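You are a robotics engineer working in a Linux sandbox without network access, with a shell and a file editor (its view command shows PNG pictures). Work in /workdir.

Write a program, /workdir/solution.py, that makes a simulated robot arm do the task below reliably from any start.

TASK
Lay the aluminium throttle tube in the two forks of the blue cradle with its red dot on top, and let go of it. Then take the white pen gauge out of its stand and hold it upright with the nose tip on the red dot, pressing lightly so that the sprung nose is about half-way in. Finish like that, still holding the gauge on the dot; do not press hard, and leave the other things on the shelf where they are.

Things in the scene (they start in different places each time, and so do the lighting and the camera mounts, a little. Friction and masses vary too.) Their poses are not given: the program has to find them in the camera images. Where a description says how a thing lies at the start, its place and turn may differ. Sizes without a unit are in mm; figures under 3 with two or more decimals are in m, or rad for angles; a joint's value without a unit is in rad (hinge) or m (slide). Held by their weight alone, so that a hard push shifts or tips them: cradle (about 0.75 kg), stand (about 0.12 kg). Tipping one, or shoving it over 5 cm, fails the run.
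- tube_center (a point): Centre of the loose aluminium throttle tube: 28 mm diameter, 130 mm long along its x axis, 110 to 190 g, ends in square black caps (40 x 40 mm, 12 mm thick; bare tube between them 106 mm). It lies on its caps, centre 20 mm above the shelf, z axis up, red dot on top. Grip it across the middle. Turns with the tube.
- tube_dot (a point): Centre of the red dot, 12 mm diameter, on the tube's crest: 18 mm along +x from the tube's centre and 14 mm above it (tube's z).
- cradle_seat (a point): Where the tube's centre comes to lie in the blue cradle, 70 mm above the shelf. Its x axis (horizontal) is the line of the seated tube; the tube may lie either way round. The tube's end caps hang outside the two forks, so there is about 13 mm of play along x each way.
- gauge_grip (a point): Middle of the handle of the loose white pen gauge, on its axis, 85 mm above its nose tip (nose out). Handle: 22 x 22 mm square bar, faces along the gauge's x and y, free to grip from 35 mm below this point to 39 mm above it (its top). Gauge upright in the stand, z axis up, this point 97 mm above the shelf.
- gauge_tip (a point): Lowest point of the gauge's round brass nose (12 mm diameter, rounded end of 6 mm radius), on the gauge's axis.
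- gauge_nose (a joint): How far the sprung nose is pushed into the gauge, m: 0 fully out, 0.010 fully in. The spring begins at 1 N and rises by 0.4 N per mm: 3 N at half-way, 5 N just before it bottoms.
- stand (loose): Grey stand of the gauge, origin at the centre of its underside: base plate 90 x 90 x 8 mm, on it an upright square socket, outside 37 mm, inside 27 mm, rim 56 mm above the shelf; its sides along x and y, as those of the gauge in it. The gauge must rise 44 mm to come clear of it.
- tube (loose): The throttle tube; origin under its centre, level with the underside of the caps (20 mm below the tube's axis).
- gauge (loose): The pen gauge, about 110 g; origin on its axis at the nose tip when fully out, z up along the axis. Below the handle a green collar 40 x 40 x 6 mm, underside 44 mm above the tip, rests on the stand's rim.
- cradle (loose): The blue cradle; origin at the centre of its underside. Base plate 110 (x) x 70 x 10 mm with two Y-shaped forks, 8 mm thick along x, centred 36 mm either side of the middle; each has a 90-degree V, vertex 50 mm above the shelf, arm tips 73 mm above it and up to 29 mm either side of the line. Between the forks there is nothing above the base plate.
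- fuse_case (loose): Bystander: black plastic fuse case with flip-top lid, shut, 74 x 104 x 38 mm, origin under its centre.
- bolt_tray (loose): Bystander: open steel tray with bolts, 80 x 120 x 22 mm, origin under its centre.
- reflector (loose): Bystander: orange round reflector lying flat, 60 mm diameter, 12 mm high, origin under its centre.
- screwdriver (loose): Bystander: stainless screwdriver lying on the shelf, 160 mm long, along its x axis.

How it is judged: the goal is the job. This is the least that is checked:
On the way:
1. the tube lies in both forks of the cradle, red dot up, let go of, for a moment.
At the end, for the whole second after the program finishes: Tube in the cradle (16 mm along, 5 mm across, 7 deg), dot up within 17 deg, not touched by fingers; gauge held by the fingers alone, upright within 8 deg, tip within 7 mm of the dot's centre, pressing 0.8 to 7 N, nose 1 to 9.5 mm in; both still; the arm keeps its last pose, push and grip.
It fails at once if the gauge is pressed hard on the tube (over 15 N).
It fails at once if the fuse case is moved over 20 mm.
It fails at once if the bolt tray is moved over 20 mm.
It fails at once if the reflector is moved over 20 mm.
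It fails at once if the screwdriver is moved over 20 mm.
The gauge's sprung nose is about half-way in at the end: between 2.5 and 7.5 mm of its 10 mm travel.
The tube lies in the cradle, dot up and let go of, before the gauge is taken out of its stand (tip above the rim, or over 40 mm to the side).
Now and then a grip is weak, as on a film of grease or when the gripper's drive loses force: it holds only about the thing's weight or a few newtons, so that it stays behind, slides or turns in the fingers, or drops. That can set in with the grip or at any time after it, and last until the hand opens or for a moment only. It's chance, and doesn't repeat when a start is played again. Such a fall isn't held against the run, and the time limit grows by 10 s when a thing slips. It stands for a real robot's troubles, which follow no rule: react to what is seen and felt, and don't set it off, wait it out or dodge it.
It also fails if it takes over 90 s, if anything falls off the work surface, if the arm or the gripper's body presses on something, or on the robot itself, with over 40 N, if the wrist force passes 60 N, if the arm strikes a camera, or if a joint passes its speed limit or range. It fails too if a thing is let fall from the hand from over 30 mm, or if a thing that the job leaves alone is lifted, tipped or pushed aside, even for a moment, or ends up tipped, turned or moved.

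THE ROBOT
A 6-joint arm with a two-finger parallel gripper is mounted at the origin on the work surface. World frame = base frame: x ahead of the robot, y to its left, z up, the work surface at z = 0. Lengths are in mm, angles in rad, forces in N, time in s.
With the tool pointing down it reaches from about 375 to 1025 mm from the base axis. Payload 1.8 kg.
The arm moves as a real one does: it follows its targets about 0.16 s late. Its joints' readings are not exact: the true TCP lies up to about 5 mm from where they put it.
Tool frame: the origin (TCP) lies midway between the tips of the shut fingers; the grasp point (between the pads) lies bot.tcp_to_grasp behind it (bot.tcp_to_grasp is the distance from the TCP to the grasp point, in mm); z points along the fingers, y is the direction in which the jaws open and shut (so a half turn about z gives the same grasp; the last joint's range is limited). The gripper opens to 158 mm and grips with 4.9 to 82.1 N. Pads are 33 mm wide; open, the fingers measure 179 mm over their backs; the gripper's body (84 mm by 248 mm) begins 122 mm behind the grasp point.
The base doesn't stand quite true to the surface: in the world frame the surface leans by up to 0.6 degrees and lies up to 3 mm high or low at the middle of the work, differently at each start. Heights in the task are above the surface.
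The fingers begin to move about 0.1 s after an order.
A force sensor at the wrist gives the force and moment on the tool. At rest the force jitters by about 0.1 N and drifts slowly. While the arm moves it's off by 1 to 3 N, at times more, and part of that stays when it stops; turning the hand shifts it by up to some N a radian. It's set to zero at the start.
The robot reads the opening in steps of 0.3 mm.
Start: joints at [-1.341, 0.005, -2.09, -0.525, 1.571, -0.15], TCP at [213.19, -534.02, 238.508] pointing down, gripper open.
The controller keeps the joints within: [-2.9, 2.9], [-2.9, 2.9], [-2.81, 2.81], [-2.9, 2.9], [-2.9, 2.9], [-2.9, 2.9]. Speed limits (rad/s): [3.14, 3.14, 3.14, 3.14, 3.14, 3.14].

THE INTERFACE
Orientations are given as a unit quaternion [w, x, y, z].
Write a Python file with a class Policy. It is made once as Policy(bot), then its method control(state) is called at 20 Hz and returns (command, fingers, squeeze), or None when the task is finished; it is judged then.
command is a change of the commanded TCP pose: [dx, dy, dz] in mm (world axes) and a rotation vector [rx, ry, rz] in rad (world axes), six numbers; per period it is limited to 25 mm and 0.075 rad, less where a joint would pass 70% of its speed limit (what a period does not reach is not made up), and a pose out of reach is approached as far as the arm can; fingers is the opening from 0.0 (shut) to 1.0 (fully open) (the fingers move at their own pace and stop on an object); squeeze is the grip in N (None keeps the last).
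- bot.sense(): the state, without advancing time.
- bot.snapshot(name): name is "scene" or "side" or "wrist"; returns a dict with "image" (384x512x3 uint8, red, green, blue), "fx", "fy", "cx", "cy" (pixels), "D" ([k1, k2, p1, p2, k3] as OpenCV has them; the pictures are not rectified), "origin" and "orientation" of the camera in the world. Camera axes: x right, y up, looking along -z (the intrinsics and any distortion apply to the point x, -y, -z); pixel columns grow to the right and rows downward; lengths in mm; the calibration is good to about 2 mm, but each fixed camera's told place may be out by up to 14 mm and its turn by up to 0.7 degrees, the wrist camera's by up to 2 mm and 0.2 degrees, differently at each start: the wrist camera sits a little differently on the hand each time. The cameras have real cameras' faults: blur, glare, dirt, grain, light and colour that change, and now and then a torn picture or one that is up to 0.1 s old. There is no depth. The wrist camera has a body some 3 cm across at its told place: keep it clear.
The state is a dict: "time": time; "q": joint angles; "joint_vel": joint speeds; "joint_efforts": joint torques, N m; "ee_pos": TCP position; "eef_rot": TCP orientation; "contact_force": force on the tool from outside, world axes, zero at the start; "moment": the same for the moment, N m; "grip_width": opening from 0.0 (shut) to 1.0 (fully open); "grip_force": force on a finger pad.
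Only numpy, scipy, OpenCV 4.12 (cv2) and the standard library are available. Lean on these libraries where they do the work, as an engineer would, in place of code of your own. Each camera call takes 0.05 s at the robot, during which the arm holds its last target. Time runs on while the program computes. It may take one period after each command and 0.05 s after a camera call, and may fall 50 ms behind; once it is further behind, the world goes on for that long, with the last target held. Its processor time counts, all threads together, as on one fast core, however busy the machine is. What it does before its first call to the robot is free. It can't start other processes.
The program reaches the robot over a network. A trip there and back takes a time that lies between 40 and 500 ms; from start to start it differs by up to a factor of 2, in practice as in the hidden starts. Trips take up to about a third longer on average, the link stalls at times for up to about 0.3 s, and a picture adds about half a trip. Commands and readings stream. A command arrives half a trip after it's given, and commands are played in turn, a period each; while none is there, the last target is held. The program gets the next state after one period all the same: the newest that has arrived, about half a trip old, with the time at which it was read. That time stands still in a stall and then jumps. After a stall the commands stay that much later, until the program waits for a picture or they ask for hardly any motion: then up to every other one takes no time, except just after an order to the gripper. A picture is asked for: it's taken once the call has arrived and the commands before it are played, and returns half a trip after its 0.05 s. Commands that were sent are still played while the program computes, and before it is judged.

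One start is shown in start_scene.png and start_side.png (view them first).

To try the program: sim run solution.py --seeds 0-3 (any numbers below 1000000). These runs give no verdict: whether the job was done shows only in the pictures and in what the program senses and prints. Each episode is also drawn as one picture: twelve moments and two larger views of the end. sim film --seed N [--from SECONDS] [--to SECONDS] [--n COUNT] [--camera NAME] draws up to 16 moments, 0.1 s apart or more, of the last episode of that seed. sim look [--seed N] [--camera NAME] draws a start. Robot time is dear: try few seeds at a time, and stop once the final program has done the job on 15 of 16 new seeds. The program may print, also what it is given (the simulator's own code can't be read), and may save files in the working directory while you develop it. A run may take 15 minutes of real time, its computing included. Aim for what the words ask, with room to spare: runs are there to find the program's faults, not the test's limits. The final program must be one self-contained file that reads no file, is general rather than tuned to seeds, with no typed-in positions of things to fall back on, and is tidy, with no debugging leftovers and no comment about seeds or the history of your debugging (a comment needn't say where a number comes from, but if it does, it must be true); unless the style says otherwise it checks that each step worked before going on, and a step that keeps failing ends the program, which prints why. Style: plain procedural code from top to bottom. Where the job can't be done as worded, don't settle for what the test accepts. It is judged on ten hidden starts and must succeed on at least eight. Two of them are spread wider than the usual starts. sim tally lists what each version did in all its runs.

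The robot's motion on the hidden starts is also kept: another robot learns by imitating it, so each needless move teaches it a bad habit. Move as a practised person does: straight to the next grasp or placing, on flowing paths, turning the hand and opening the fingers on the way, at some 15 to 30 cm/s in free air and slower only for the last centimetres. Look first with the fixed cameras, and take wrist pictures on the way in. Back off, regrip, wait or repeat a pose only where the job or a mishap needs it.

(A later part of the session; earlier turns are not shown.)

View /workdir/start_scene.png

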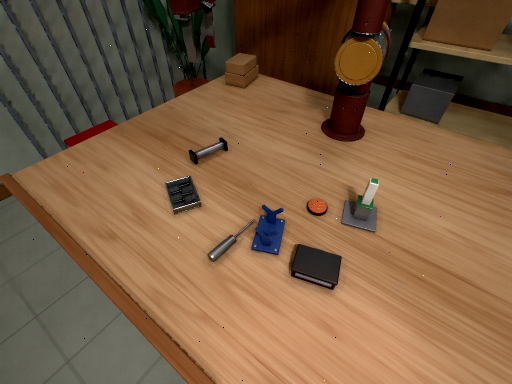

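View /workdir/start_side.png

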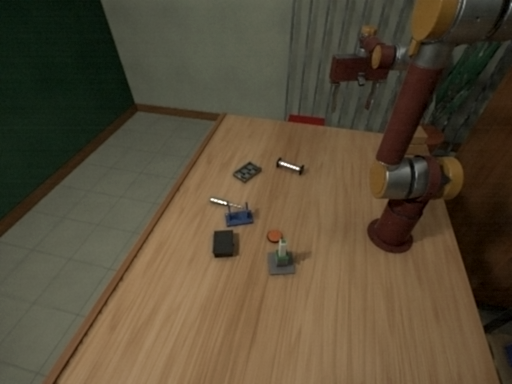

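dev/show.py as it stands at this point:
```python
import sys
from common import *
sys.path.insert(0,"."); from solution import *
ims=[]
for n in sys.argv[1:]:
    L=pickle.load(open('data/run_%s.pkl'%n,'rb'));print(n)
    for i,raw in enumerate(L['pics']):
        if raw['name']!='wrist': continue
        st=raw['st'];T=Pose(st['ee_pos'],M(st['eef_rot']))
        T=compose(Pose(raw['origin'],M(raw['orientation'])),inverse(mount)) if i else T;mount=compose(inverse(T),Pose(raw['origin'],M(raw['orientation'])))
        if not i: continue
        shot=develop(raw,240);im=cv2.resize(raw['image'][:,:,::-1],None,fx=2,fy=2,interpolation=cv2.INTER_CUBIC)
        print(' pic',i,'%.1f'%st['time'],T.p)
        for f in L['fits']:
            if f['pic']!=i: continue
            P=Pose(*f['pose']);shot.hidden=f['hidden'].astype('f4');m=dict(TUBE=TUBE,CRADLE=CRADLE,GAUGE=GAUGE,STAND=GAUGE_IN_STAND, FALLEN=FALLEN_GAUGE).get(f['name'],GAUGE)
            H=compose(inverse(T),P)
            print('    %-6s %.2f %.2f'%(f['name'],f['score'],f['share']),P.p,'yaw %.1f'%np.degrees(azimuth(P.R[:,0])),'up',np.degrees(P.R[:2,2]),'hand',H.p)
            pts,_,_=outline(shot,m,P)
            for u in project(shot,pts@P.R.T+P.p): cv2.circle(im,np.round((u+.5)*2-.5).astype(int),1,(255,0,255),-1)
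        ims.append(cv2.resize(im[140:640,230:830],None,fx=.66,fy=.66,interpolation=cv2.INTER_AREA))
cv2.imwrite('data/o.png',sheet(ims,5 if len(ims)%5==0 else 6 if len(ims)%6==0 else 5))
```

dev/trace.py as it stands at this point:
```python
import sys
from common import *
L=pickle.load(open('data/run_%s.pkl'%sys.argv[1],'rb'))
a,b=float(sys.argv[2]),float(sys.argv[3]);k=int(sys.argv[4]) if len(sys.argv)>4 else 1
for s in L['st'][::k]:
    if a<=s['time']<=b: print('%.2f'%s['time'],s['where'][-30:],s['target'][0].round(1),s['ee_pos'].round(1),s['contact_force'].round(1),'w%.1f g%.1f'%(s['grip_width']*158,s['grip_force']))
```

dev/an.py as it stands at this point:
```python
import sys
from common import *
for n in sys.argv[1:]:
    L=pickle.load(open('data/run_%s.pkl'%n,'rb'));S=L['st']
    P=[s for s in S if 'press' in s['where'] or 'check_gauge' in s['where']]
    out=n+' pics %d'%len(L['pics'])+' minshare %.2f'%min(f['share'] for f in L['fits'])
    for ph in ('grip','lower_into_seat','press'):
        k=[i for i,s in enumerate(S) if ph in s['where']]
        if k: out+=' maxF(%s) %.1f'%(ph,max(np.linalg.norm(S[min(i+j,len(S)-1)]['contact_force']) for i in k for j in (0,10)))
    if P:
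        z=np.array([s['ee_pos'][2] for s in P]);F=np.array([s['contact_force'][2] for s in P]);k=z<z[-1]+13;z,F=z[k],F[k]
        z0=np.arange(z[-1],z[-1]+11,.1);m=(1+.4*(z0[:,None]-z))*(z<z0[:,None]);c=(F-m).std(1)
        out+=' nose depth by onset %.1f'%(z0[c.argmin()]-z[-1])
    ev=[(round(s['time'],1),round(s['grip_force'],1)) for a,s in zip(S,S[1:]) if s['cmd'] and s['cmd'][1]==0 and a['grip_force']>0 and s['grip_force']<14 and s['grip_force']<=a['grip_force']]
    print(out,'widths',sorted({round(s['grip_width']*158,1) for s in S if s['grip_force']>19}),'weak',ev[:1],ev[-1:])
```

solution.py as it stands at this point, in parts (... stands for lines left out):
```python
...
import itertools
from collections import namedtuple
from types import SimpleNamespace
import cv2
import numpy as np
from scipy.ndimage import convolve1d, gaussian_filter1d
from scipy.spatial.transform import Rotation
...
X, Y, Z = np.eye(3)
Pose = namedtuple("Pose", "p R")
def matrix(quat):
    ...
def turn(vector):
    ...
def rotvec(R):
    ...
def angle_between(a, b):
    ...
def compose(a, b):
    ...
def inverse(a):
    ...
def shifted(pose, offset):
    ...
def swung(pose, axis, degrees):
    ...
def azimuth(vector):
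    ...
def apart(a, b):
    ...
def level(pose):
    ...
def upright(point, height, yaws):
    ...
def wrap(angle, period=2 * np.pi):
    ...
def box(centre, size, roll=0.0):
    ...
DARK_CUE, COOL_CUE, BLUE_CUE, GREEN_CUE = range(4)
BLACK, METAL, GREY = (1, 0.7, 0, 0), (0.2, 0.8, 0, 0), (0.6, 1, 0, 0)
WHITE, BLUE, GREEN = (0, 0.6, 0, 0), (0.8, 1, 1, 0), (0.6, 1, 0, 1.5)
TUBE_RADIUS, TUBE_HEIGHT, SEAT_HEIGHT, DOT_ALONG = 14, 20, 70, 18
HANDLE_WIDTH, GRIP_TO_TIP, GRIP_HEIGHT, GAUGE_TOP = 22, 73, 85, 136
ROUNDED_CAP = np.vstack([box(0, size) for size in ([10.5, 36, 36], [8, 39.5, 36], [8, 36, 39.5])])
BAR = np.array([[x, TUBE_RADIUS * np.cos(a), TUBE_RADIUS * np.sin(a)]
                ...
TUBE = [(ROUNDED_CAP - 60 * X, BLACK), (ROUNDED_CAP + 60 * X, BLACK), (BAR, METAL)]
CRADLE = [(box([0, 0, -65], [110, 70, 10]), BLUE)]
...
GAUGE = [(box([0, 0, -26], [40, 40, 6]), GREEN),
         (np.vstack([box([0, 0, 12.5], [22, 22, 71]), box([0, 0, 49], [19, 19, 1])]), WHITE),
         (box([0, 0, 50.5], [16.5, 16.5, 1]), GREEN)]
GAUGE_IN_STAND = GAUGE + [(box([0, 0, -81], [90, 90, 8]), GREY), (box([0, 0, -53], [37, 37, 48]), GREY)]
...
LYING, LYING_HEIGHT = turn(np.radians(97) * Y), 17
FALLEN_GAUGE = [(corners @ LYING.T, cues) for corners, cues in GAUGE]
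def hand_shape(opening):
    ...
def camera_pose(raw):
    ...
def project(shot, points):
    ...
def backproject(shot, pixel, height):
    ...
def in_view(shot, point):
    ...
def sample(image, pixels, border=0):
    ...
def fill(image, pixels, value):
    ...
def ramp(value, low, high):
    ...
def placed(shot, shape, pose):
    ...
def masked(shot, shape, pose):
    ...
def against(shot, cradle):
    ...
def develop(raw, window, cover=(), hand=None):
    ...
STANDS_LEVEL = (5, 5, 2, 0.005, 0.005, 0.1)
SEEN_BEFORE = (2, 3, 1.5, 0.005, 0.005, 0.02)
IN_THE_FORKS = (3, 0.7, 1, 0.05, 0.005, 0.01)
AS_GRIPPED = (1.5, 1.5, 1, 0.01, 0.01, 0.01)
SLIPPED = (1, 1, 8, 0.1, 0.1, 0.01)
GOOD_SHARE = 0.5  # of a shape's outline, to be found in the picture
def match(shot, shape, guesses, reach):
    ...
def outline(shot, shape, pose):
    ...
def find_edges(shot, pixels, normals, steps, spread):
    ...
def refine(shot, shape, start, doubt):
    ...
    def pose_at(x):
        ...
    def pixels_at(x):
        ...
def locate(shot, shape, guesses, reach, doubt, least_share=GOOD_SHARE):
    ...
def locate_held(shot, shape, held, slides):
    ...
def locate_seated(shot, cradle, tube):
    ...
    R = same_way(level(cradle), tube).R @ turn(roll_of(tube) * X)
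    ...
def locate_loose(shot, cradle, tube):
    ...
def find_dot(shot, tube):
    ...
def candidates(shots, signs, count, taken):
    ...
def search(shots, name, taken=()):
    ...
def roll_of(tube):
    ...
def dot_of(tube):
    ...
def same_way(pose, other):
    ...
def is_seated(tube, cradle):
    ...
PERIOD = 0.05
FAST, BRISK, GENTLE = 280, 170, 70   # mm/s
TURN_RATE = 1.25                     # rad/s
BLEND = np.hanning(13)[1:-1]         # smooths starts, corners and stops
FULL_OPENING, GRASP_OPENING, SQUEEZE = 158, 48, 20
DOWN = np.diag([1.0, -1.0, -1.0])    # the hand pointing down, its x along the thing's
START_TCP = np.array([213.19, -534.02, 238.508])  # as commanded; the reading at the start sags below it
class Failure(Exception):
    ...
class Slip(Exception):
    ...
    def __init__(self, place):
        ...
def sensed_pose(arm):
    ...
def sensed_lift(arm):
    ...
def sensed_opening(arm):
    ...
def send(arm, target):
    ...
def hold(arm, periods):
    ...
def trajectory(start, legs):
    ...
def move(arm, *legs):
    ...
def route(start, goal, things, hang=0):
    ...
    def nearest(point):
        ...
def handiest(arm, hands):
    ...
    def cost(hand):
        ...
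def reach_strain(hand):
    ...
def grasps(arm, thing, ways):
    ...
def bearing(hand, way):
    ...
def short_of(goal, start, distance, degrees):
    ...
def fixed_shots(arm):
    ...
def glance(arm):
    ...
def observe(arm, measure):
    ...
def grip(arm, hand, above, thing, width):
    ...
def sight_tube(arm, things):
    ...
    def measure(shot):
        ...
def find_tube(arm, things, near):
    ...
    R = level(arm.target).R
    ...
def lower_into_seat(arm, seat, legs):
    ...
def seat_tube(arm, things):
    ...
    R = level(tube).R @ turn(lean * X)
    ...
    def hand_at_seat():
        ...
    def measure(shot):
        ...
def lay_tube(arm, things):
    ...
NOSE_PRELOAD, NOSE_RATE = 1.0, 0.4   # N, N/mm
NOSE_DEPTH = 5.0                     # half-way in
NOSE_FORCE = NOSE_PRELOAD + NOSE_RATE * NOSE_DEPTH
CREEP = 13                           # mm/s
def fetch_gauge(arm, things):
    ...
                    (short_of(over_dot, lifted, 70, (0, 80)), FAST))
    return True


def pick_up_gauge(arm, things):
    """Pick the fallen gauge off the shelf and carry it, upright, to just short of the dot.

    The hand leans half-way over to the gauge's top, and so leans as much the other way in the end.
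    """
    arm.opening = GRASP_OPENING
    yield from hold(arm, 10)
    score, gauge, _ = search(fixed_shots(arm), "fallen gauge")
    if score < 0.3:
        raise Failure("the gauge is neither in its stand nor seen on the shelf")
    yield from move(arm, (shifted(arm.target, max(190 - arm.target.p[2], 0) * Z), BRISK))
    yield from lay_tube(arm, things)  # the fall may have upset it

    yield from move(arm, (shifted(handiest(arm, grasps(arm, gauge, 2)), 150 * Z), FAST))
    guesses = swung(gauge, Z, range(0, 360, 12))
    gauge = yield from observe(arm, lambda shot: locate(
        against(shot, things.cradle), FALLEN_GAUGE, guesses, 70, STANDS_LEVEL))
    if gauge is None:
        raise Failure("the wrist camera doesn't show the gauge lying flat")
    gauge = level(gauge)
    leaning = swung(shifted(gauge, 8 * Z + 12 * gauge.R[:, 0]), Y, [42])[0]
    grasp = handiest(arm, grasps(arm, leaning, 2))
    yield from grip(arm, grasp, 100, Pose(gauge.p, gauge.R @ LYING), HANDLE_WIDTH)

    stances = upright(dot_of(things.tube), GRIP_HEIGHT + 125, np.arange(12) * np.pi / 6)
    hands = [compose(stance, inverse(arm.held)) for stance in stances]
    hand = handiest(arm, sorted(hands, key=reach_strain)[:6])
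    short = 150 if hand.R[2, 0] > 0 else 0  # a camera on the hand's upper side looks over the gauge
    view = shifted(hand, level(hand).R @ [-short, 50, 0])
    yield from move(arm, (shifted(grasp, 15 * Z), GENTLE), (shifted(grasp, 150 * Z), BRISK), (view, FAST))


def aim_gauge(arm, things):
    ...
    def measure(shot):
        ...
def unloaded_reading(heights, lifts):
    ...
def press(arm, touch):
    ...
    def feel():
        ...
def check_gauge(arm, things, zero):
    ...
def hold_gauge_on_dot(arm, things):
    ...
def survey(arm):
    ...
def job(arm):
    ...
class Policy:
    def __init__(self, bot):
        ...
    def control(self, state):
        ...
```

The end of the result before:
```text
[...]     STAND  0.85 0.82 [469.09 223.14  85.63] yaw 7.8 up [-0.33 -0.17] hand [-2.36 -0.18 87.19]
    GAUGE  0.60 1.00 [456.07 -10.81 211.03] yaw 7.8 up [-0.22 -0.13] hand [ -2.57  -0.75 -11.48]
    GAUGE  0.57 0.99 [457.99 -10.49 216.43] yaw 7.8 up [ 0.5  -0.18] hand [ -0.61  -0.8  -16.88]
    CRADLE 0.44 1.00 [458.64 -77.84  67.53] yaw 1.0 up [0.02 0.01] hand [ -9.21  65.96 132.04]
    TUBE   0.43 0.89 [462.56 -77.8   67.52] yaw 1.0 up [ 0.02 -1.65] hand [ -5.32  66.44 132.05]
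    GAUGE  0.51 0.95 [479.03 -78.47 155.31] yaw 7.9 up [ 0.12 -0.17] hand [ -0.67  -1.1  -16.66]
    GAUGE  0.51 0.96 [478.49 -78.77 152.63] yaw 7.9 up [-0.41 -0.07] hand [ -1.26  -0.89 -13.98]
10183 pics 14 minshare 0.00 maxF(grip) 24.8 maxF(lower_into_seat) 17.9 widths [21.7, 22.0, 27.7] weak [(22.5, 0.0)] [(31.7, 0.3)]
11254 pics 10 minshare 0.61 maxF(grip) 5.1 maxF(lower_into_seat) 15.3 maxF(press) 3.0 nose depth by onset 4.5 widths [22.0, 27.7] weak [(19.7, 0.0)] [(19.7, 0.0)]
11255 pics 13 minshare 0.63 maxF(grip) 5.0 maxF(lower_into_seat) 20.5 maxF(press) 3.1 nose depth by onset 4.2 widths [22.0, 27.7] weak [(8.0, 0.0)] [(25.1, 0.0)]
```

```bash
cd /workdir && python3 dev/show.py 10183 >/dev/null; python3 dev/trace.py 10183 29.5 33 3 | head -40
```

View /workdir/data/o.png

View /workdir/pics/film_55_17.png

```text
29.52 on_dot/pick_up_gauge/grip/move [ 485.  -210.   133.3] [ 456.5 -232.6  155.5] [-0.3 -0.5  0. ] w48.0 g0.0
29.62 on_dot/pick_up_gauge/grip/move [ 502.  -196.5  119.9] [ 456.5 -232.6  155.5] [-0.3 -0.6  0.1] w48.0 g0.0
29.73 on_dot/pick_up_gauge/grip/move [ 518.7 -183.3  106.5] [ 456.2 -233.   155.5] [-0.3 -0.5  0.2] w48.0 g0.0
29.93 on_dot/pick_up_gauge/grip/move [ 529.3 -174.5   92. ] [ 459.3 -232.1  153.7] [-2.6 -1.4  0.8] w48.0 g0.0
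30.11 on_dot/pick_up_gauge/grip/move [ 525.9 -175.6   75.1] [ 472.8 -221.8  143.3] [-1.2 -1.   0.8] w48.0 g0.0
30.27 on_dot/pick_up_gauge/grip/move [ 512.9 -183.7   56.4] [ 491.4 -207.   128.6] [-1.  -0.3  0.9] w48.0 g0.0
30.43 on_dot/pick_up_gauge/grip/move [ 499.4 -192.3   38.6] [ 508.9 -193.1  114.5] [-0.2 -0.3  1. ] w48.0 g0.0
30.54 on_dot/pick_up_gauge/grip/move [ 489.4 -198.7   25.4] [ 521.5 -183.1  103.3] [ 1.  -0.3 -0.3] w48.0 g0.0
30.68 on_dot/pick_up_gauge/grip/move [ 484.3 -201.9   18.7] [ 529.5 -175.7   88.1] [1.4 1.5 0.2] w48.0 g0.0
30.87 on_dot/pick_up_gauge/grip/move [ 482.8 -202.8   16.7] [ 524.6 -182.5   71.3] [-0.  -2.1 12.4] w48.0 g4.2
30.98 on_dot/pick_up_gauge/grip/hold [ 482.6 -202.9   16.6] [ 520.7 -188.3   61.6] [ 3.2 -3.  14.6] w48.0 g5.1
31.15 on_dot/pick_up_gauge/grip/hold [ 482.6 -202.9   16.6] [ 504.5 -195.6   40.5] [ 1.7 -1.  18. ] w48.0 g6.9
31.32 on_dot/pick_up_gauge/grip/hold [ 482.6 -202.9   16.6] [ 498.4 -203.4   30.3] [ 3.4 -3.4 19.8] w48.0 g7.1
31.47 on_dot/pick_up_gauge/grip/hold [ 482.6 -202.9   16.6] [ 496.5 -206.2   26.6] [ 3.8 -1.9 24.5] w48.0 g8.5
31.61 on_dot/pick_up_gauge/grip/hold [ 482.6 -202.9   16.6] [ 493.9 -206.1   24.1] [ 0.6 -3.1 14.6] w43.2 g5.0
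31.69 on_dot/pick_up_gauge/grip/hold [ 482.6 -202.9   16.6] [ 488.  -201.6   18.8] [-0.7 -0.1  0.3] w22.6 g0.3
31.91 auge_on_dot/pick_up_gauge/move [ 482.6 -202.9   17.3] [ 487.4 -202.5   18.6] [1.5 0.8 7. ] w21.7 g20.0
32.04 auge_on_dot/pick_up_gauge/move [ 482.6 -202.9   21.9] [ 486.9 -202.9   18.6] [0.9 0.7 7.7] w21.7 g20.0
32.23 auge_on_dot/pick_up_gauge/move [ 482.6 -202.9   34.4] [ 486.9 -202.9   18.6] [0.9 1.  8. ] w21.7 g20.0
32.37 auge_on_dot/pick_up_gauge/move [ 482.6 -202.9   55.2] [ 486.9 -202.9   18.6] [0.9 1.  7.9] w21.7 g20.0
32.49 auge_on_dot/pick_up_gauge/move [ 482.6 -202.9   80.1] [ 486.9 -202.9   18.6] [1. 1. 8.] w21.7 g20.0
32.62 auge_on_dot/pick_up_gauge/move [ 482.6 -202.9  105.6] [ 484.6 -202.    18.8] [ 0.3 -1.2 -0. ] w21.7 g19.9
32.79 auge_on_dot/pick_up_gauge/move [ 482.7 -202.9  131.1] [ 480.7 -201.2   31.2] [ 0.5 -0.9 -0. ] w21.7 g19.9
32.90 auge_on_dot/pick_up_gauge/move [ 482.9 -203.9  153.8] [ 478.9 -200.6   45.4] [-2.   0.1 -2.1] w21.7 g19.9
```

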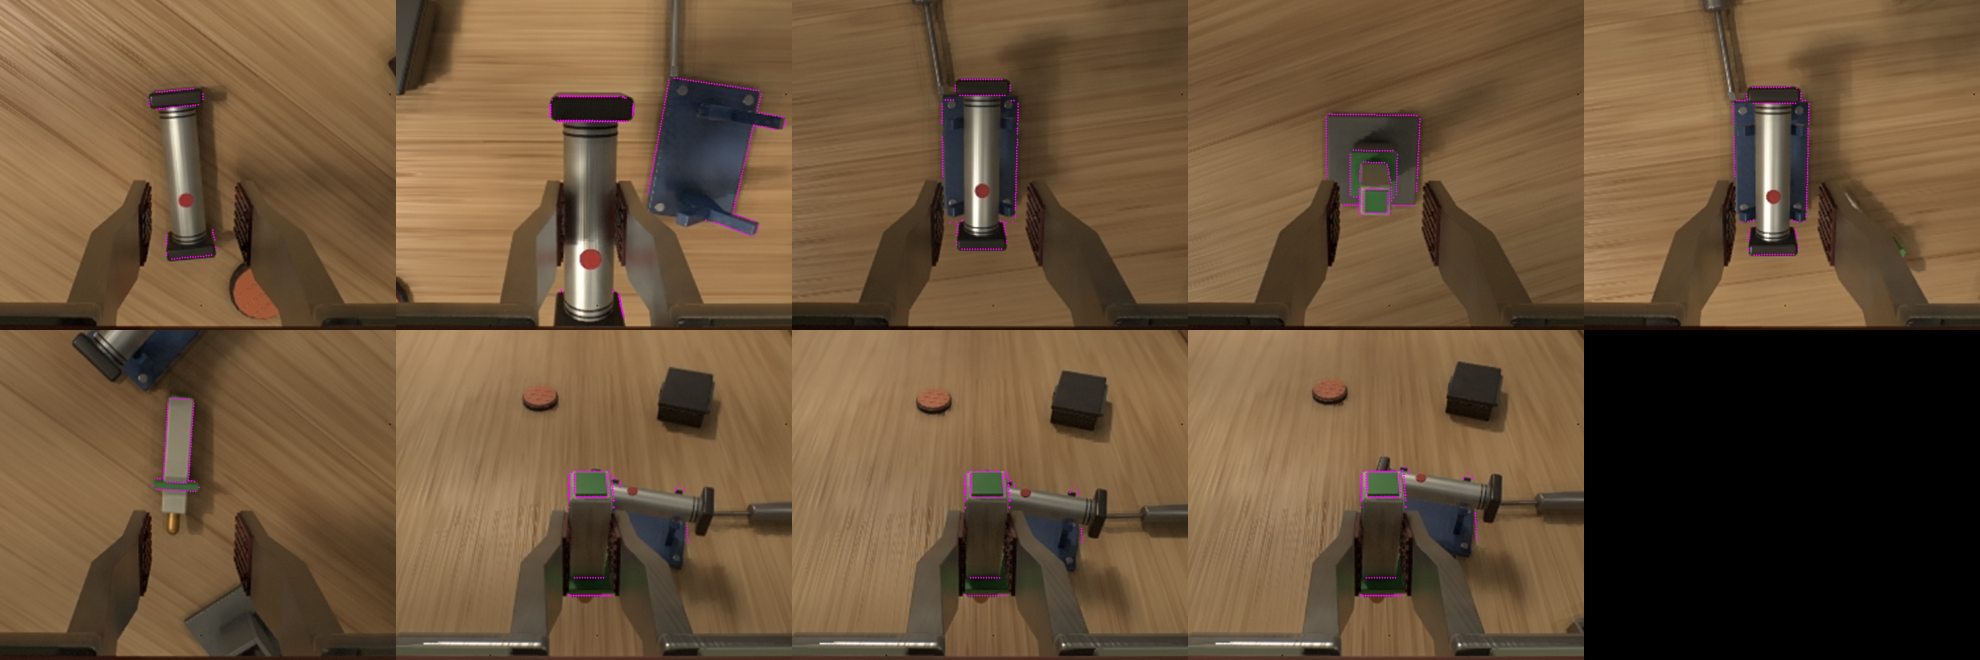

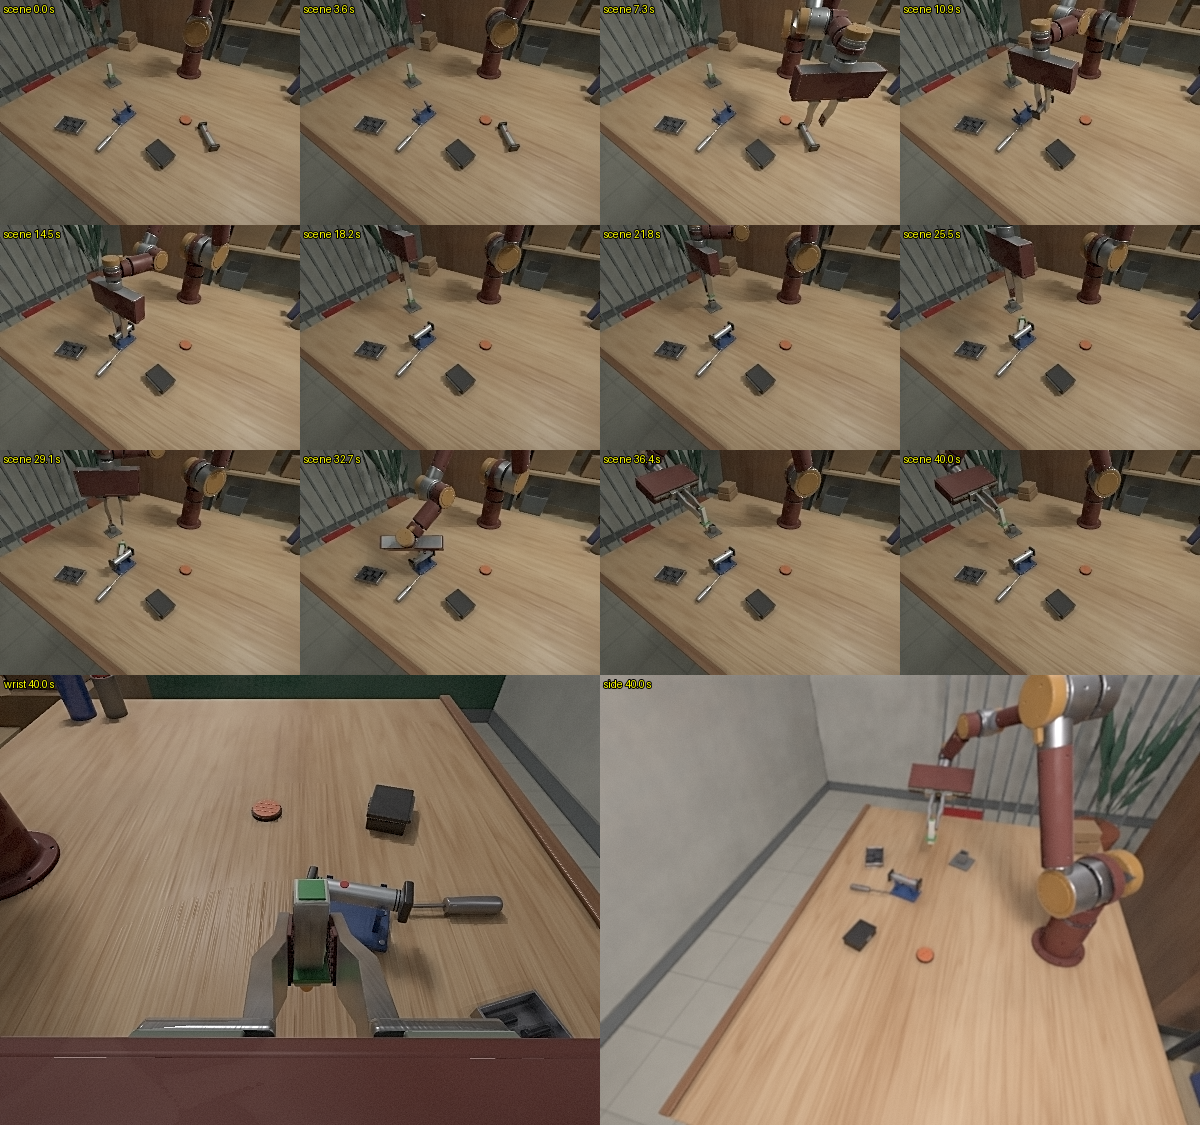

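```bash
cd /workdir && python3 - <<'E'
s=open('solution.py').read()
def rep(a,b):
    global s
    assert s.count(a)==1,a
    s=s.replace(a,b)
rep('''    short = 150 if hand.R[2, 0] > 0 else 0  # a camera on the hand's upper side looks over the gauge
    view = shifted(hand, level(hand).R @ [-short, 50, 0])
''','''    view = shifted(hand, turn(azimuth(hand.R[:, 2]) * Z) @ [-90, 130, 0])  # the cradle shows beside the fingers
''')
rep("Y, [42])","Y, [32])")
rep("The hand leans half-way over to the gauge's top, and so leans as much the other way in the end.","The hand leans over to the gauge's top, so that it still slopes down once the gauge is upright.")
rep("GRIP_HEIGHT + 125, np","210, np")
open('solution.py','w').write(s)
E
(cat solution.py dev/tail.py; echo "INJ_WIDTH=22; INJ_AT=27"; cat dev/inject.py) > dev/inj.py; sim run dev/inj.py --seeds 17,23,25 | tee data/last.txt
python3 dev/show.py $(grep -o 'run_[0-9]*' data/last.txt | cut -c5-) | grep -A9 FALLEN;  python3 dev/an.py $(grep -o 'run_[0-9]*' data/last.txt | cut -c5-)
```

```text
seed 17: ran (45.05 s, 1.85 s of it while the program computed)
  peaks (forces smoothed over 0.04 s; joint_speed as a share of its limit): {'wrist_N': 17.58, 'joint_speed': 0.51}
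  printed:
    inject at 21.9667 [ 411.8 -318.   198.2]
    The gauge has slipped; taking it again.
    Gauge 1.2 mm from the dot, 0.1 deg from upright, pressing 3.1 N; dot 36 deg from the top.
    Done.
    /workdir/data/run_13720.pkl
seed 23: ran (31.26 s, 1.42 s of it while the program computed)
  peaks (forces smoothed over 0.04 s; joint_speed as a share of its limit): {'wrist_N': 14.56, 'joint_speed': 0.28}
  printed:
    inject at 19.725 [555.1 320.7 197.4]
    The gauge has slipped; taking it again.
    Stopped: the wrist camera doesn't show the gauge lying flat.
    /workdir/data/run_13721.pkl
seed 25: ran (44.73 s, 1.98 s of it while the program computed)
  peaks (forces smoothed over 0.04 s; joint_speed as a share of its limit): {'wrist_N': 12.5, 'joint_speed': 0.5}
  printed:
    The tube has slipped; taking it again.
    inject at 27.0417 [505.6 220.5 197.2]
    The gauge has slipped; taking it again.
    Stopped: the wrist camera doesn't show the seated tube's dot and the gauge in the hand.
    /workdir/data/run_13719.pkl
seed 17 drawn, picture: /workdir/pics/film_60_17.png
seed 23 drawn, picture: /workdir/pics/film_60_23.png
seed 25 drawn, picture: /workdir/pics/film_60_25.png
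3 run
    FALLEN 0.73 0.93 [ 478.84 -205.56   16.96] yaw 32.7 up [ 0.01 -0.03] hand [ 25.87 -18.04 138.85]
 pic 11 35.4 [ 391.76 -134.04  215.78]
    GAUGE  0.54 1.00 [ 392.59 -133.09  209.34] yaw 60.4 up [0.33 0.43] hand [-5.27  0.25  3.91]
    GAUGE  0.49 0.99 [ 391.56 -134.8   211.46] yaw 60.4 up [-0.22 -0.5 ] hand [-4.22  0.2   1.19]
    CRADLE 0.16 0.96 [ 567.88 -123.04   69.23] yaw -7.8 up [ 0.03 -0.01] hand [-90.16 147.44 150.83]
 pic 12 36.4 [ 394.3  -134.78  216.  ]
    GAUGE  0.52 0.98 [ 395.17 -133.78  209.57] yaw 60.0 up [ 0.04 -0.23] hand [-5.27  0.25  3.9 ]
    GAUGE  0.48 0.96 [ 394.13 -135.5   211.63] yaw 60.0 up [-0.52 -1.13] hand [-4.26  0.21  1.22]
    CRADLE 0.13 0.00 [ 567.71 -123.63   69.11] yaw -7.6 up [0. 0.] hand [-92.39 144.67 149.36]
 pic 13 38.0 [ 389.06 -143.7   205.61]
--
    FALLEN 0.23 0.10 [486.02 358.32  17.04] yaw -163.2 up [-0. -0.] hand [ 62.15  47.58 138.72]
 pic 11 28.2 [413.01 385.58 155.68]
    FALLEN 0.23 0.08 [485.1  356.34  17.01] yaw -161.3 up [-0. -0.] hand [ 59.42  50.13 138.7 ]
 pic 12 29.7 [389.85 378.3  168.07]
    FALLEN 0.21 0.10 [485.16 357.66  17.  ] yaw -164.0 up [-0. -0.] hand [ 83.94  49.18 151.22]
13719
 pic 3 4.4 [ 528.77 -418.63  111.05]
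    TUBE   0.77 0.92 [ 541.13 -421.68   20.44] yaw 50.4 up [-0.02 -0.02] hand [ -4.65 -12.35  90.54]
 pic 4 9.4 [ 547.07 -377.23  173.34]
 pic 5 11.3 [ 539.11 -420.49  114.87]
    TUBE   0.80 0.94 [ 539.58 -421.59   21.96] yaw 50.5 up [-0.04 -0.05] hand [ 0.59 -1.17 92.91]
 pic 6 16.8 [ 568.37 -194.59   98.36]
    TUBE   0.63 0.82 [ 568.12 -193.71  112.27] yaw -0.4 up [ 0.57 -0.01] hand [ -0.28  -0.89 -13.91]
    TUBE   0.65 0.69 [ 566.52 -193.58  116.14] yaw -0.5 up [-7.45 -1.4 ] hand [ -1.89  -1.   -17.78]
--
    FALLEN 0.76 0.92 [581.58  81.45  16.91] yaw -81.0 up [0.02 0.  ] hand [ -8.75   0.26 139.66]
 pic 13 40.5 [732.76  -8.25 213.24]
    GAUGE  0.61 0.97 [733.49  -8.34 207.09] yaw -90.2 up [ 0.13 -0.88] hand [-5.5  -0.75  2.76]
    GAUGE  0.59 0.98 [733.45  -7.33 208.12] yaw -90.2 up [ 0.24 -0.43] hand [-5.01 -0.7   1.41]
    CRADLE 0.10 0.00 [585.58 -99.38  68.69] yaw -7.4 up [0. 0.] hand [-90.33 146.33 145.92]
 pic 14 41.5 [736.19  -9.95 215.76]
    GAUGE  0.62 0.98 [736.93 -10.16 209.59] yaw -90.0 up [-0.07  0.04] hand [-5.5  -0.74  2.81]
    GAUGE  0.61 0.96 [736.89  -9.08 210.66] yaw -90.0 up [0.02 0.56] hand [-4.99 -0.7   1.37]
    CRADLE 0.07 0.00 [585.55 -99.36  68.69] yaw -7.4 up [0. 0.] hand [-95.44 150.66 143.21]
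 pic 15 43.0 [736.26  -0.37 205.3 ]
13720 pics 15 minshare 0.00 maxF(grip) 5.1 maxF(lower_into_seat) 17.8 maxF(press) 2.9 nose depth by onset 5.3 widths [22.0, 27.7] weak [(22.5, 0.0)] [(31.6, 0.0)]
13721 pics 13 minshare 0.08 maxF(grip) 4.8 maxF(lower_into_seat) 15.1 widths [22.0, 27.7] weak [(20.2, 0.0)] [(20.2, 0.0)]
13719 pics 16 minshare 0.00 maxF(grip) 3.4 maxF(lower_into_seat) 13.1 widths [22.0, 27.7] weak [(6.6, 8.1)] [(27.6, 0.0)]
```

View /workdir/pics/film_60_17.png

View /workdir/pics/film_60_23.png

View /workdir/pics/film_60_25.png

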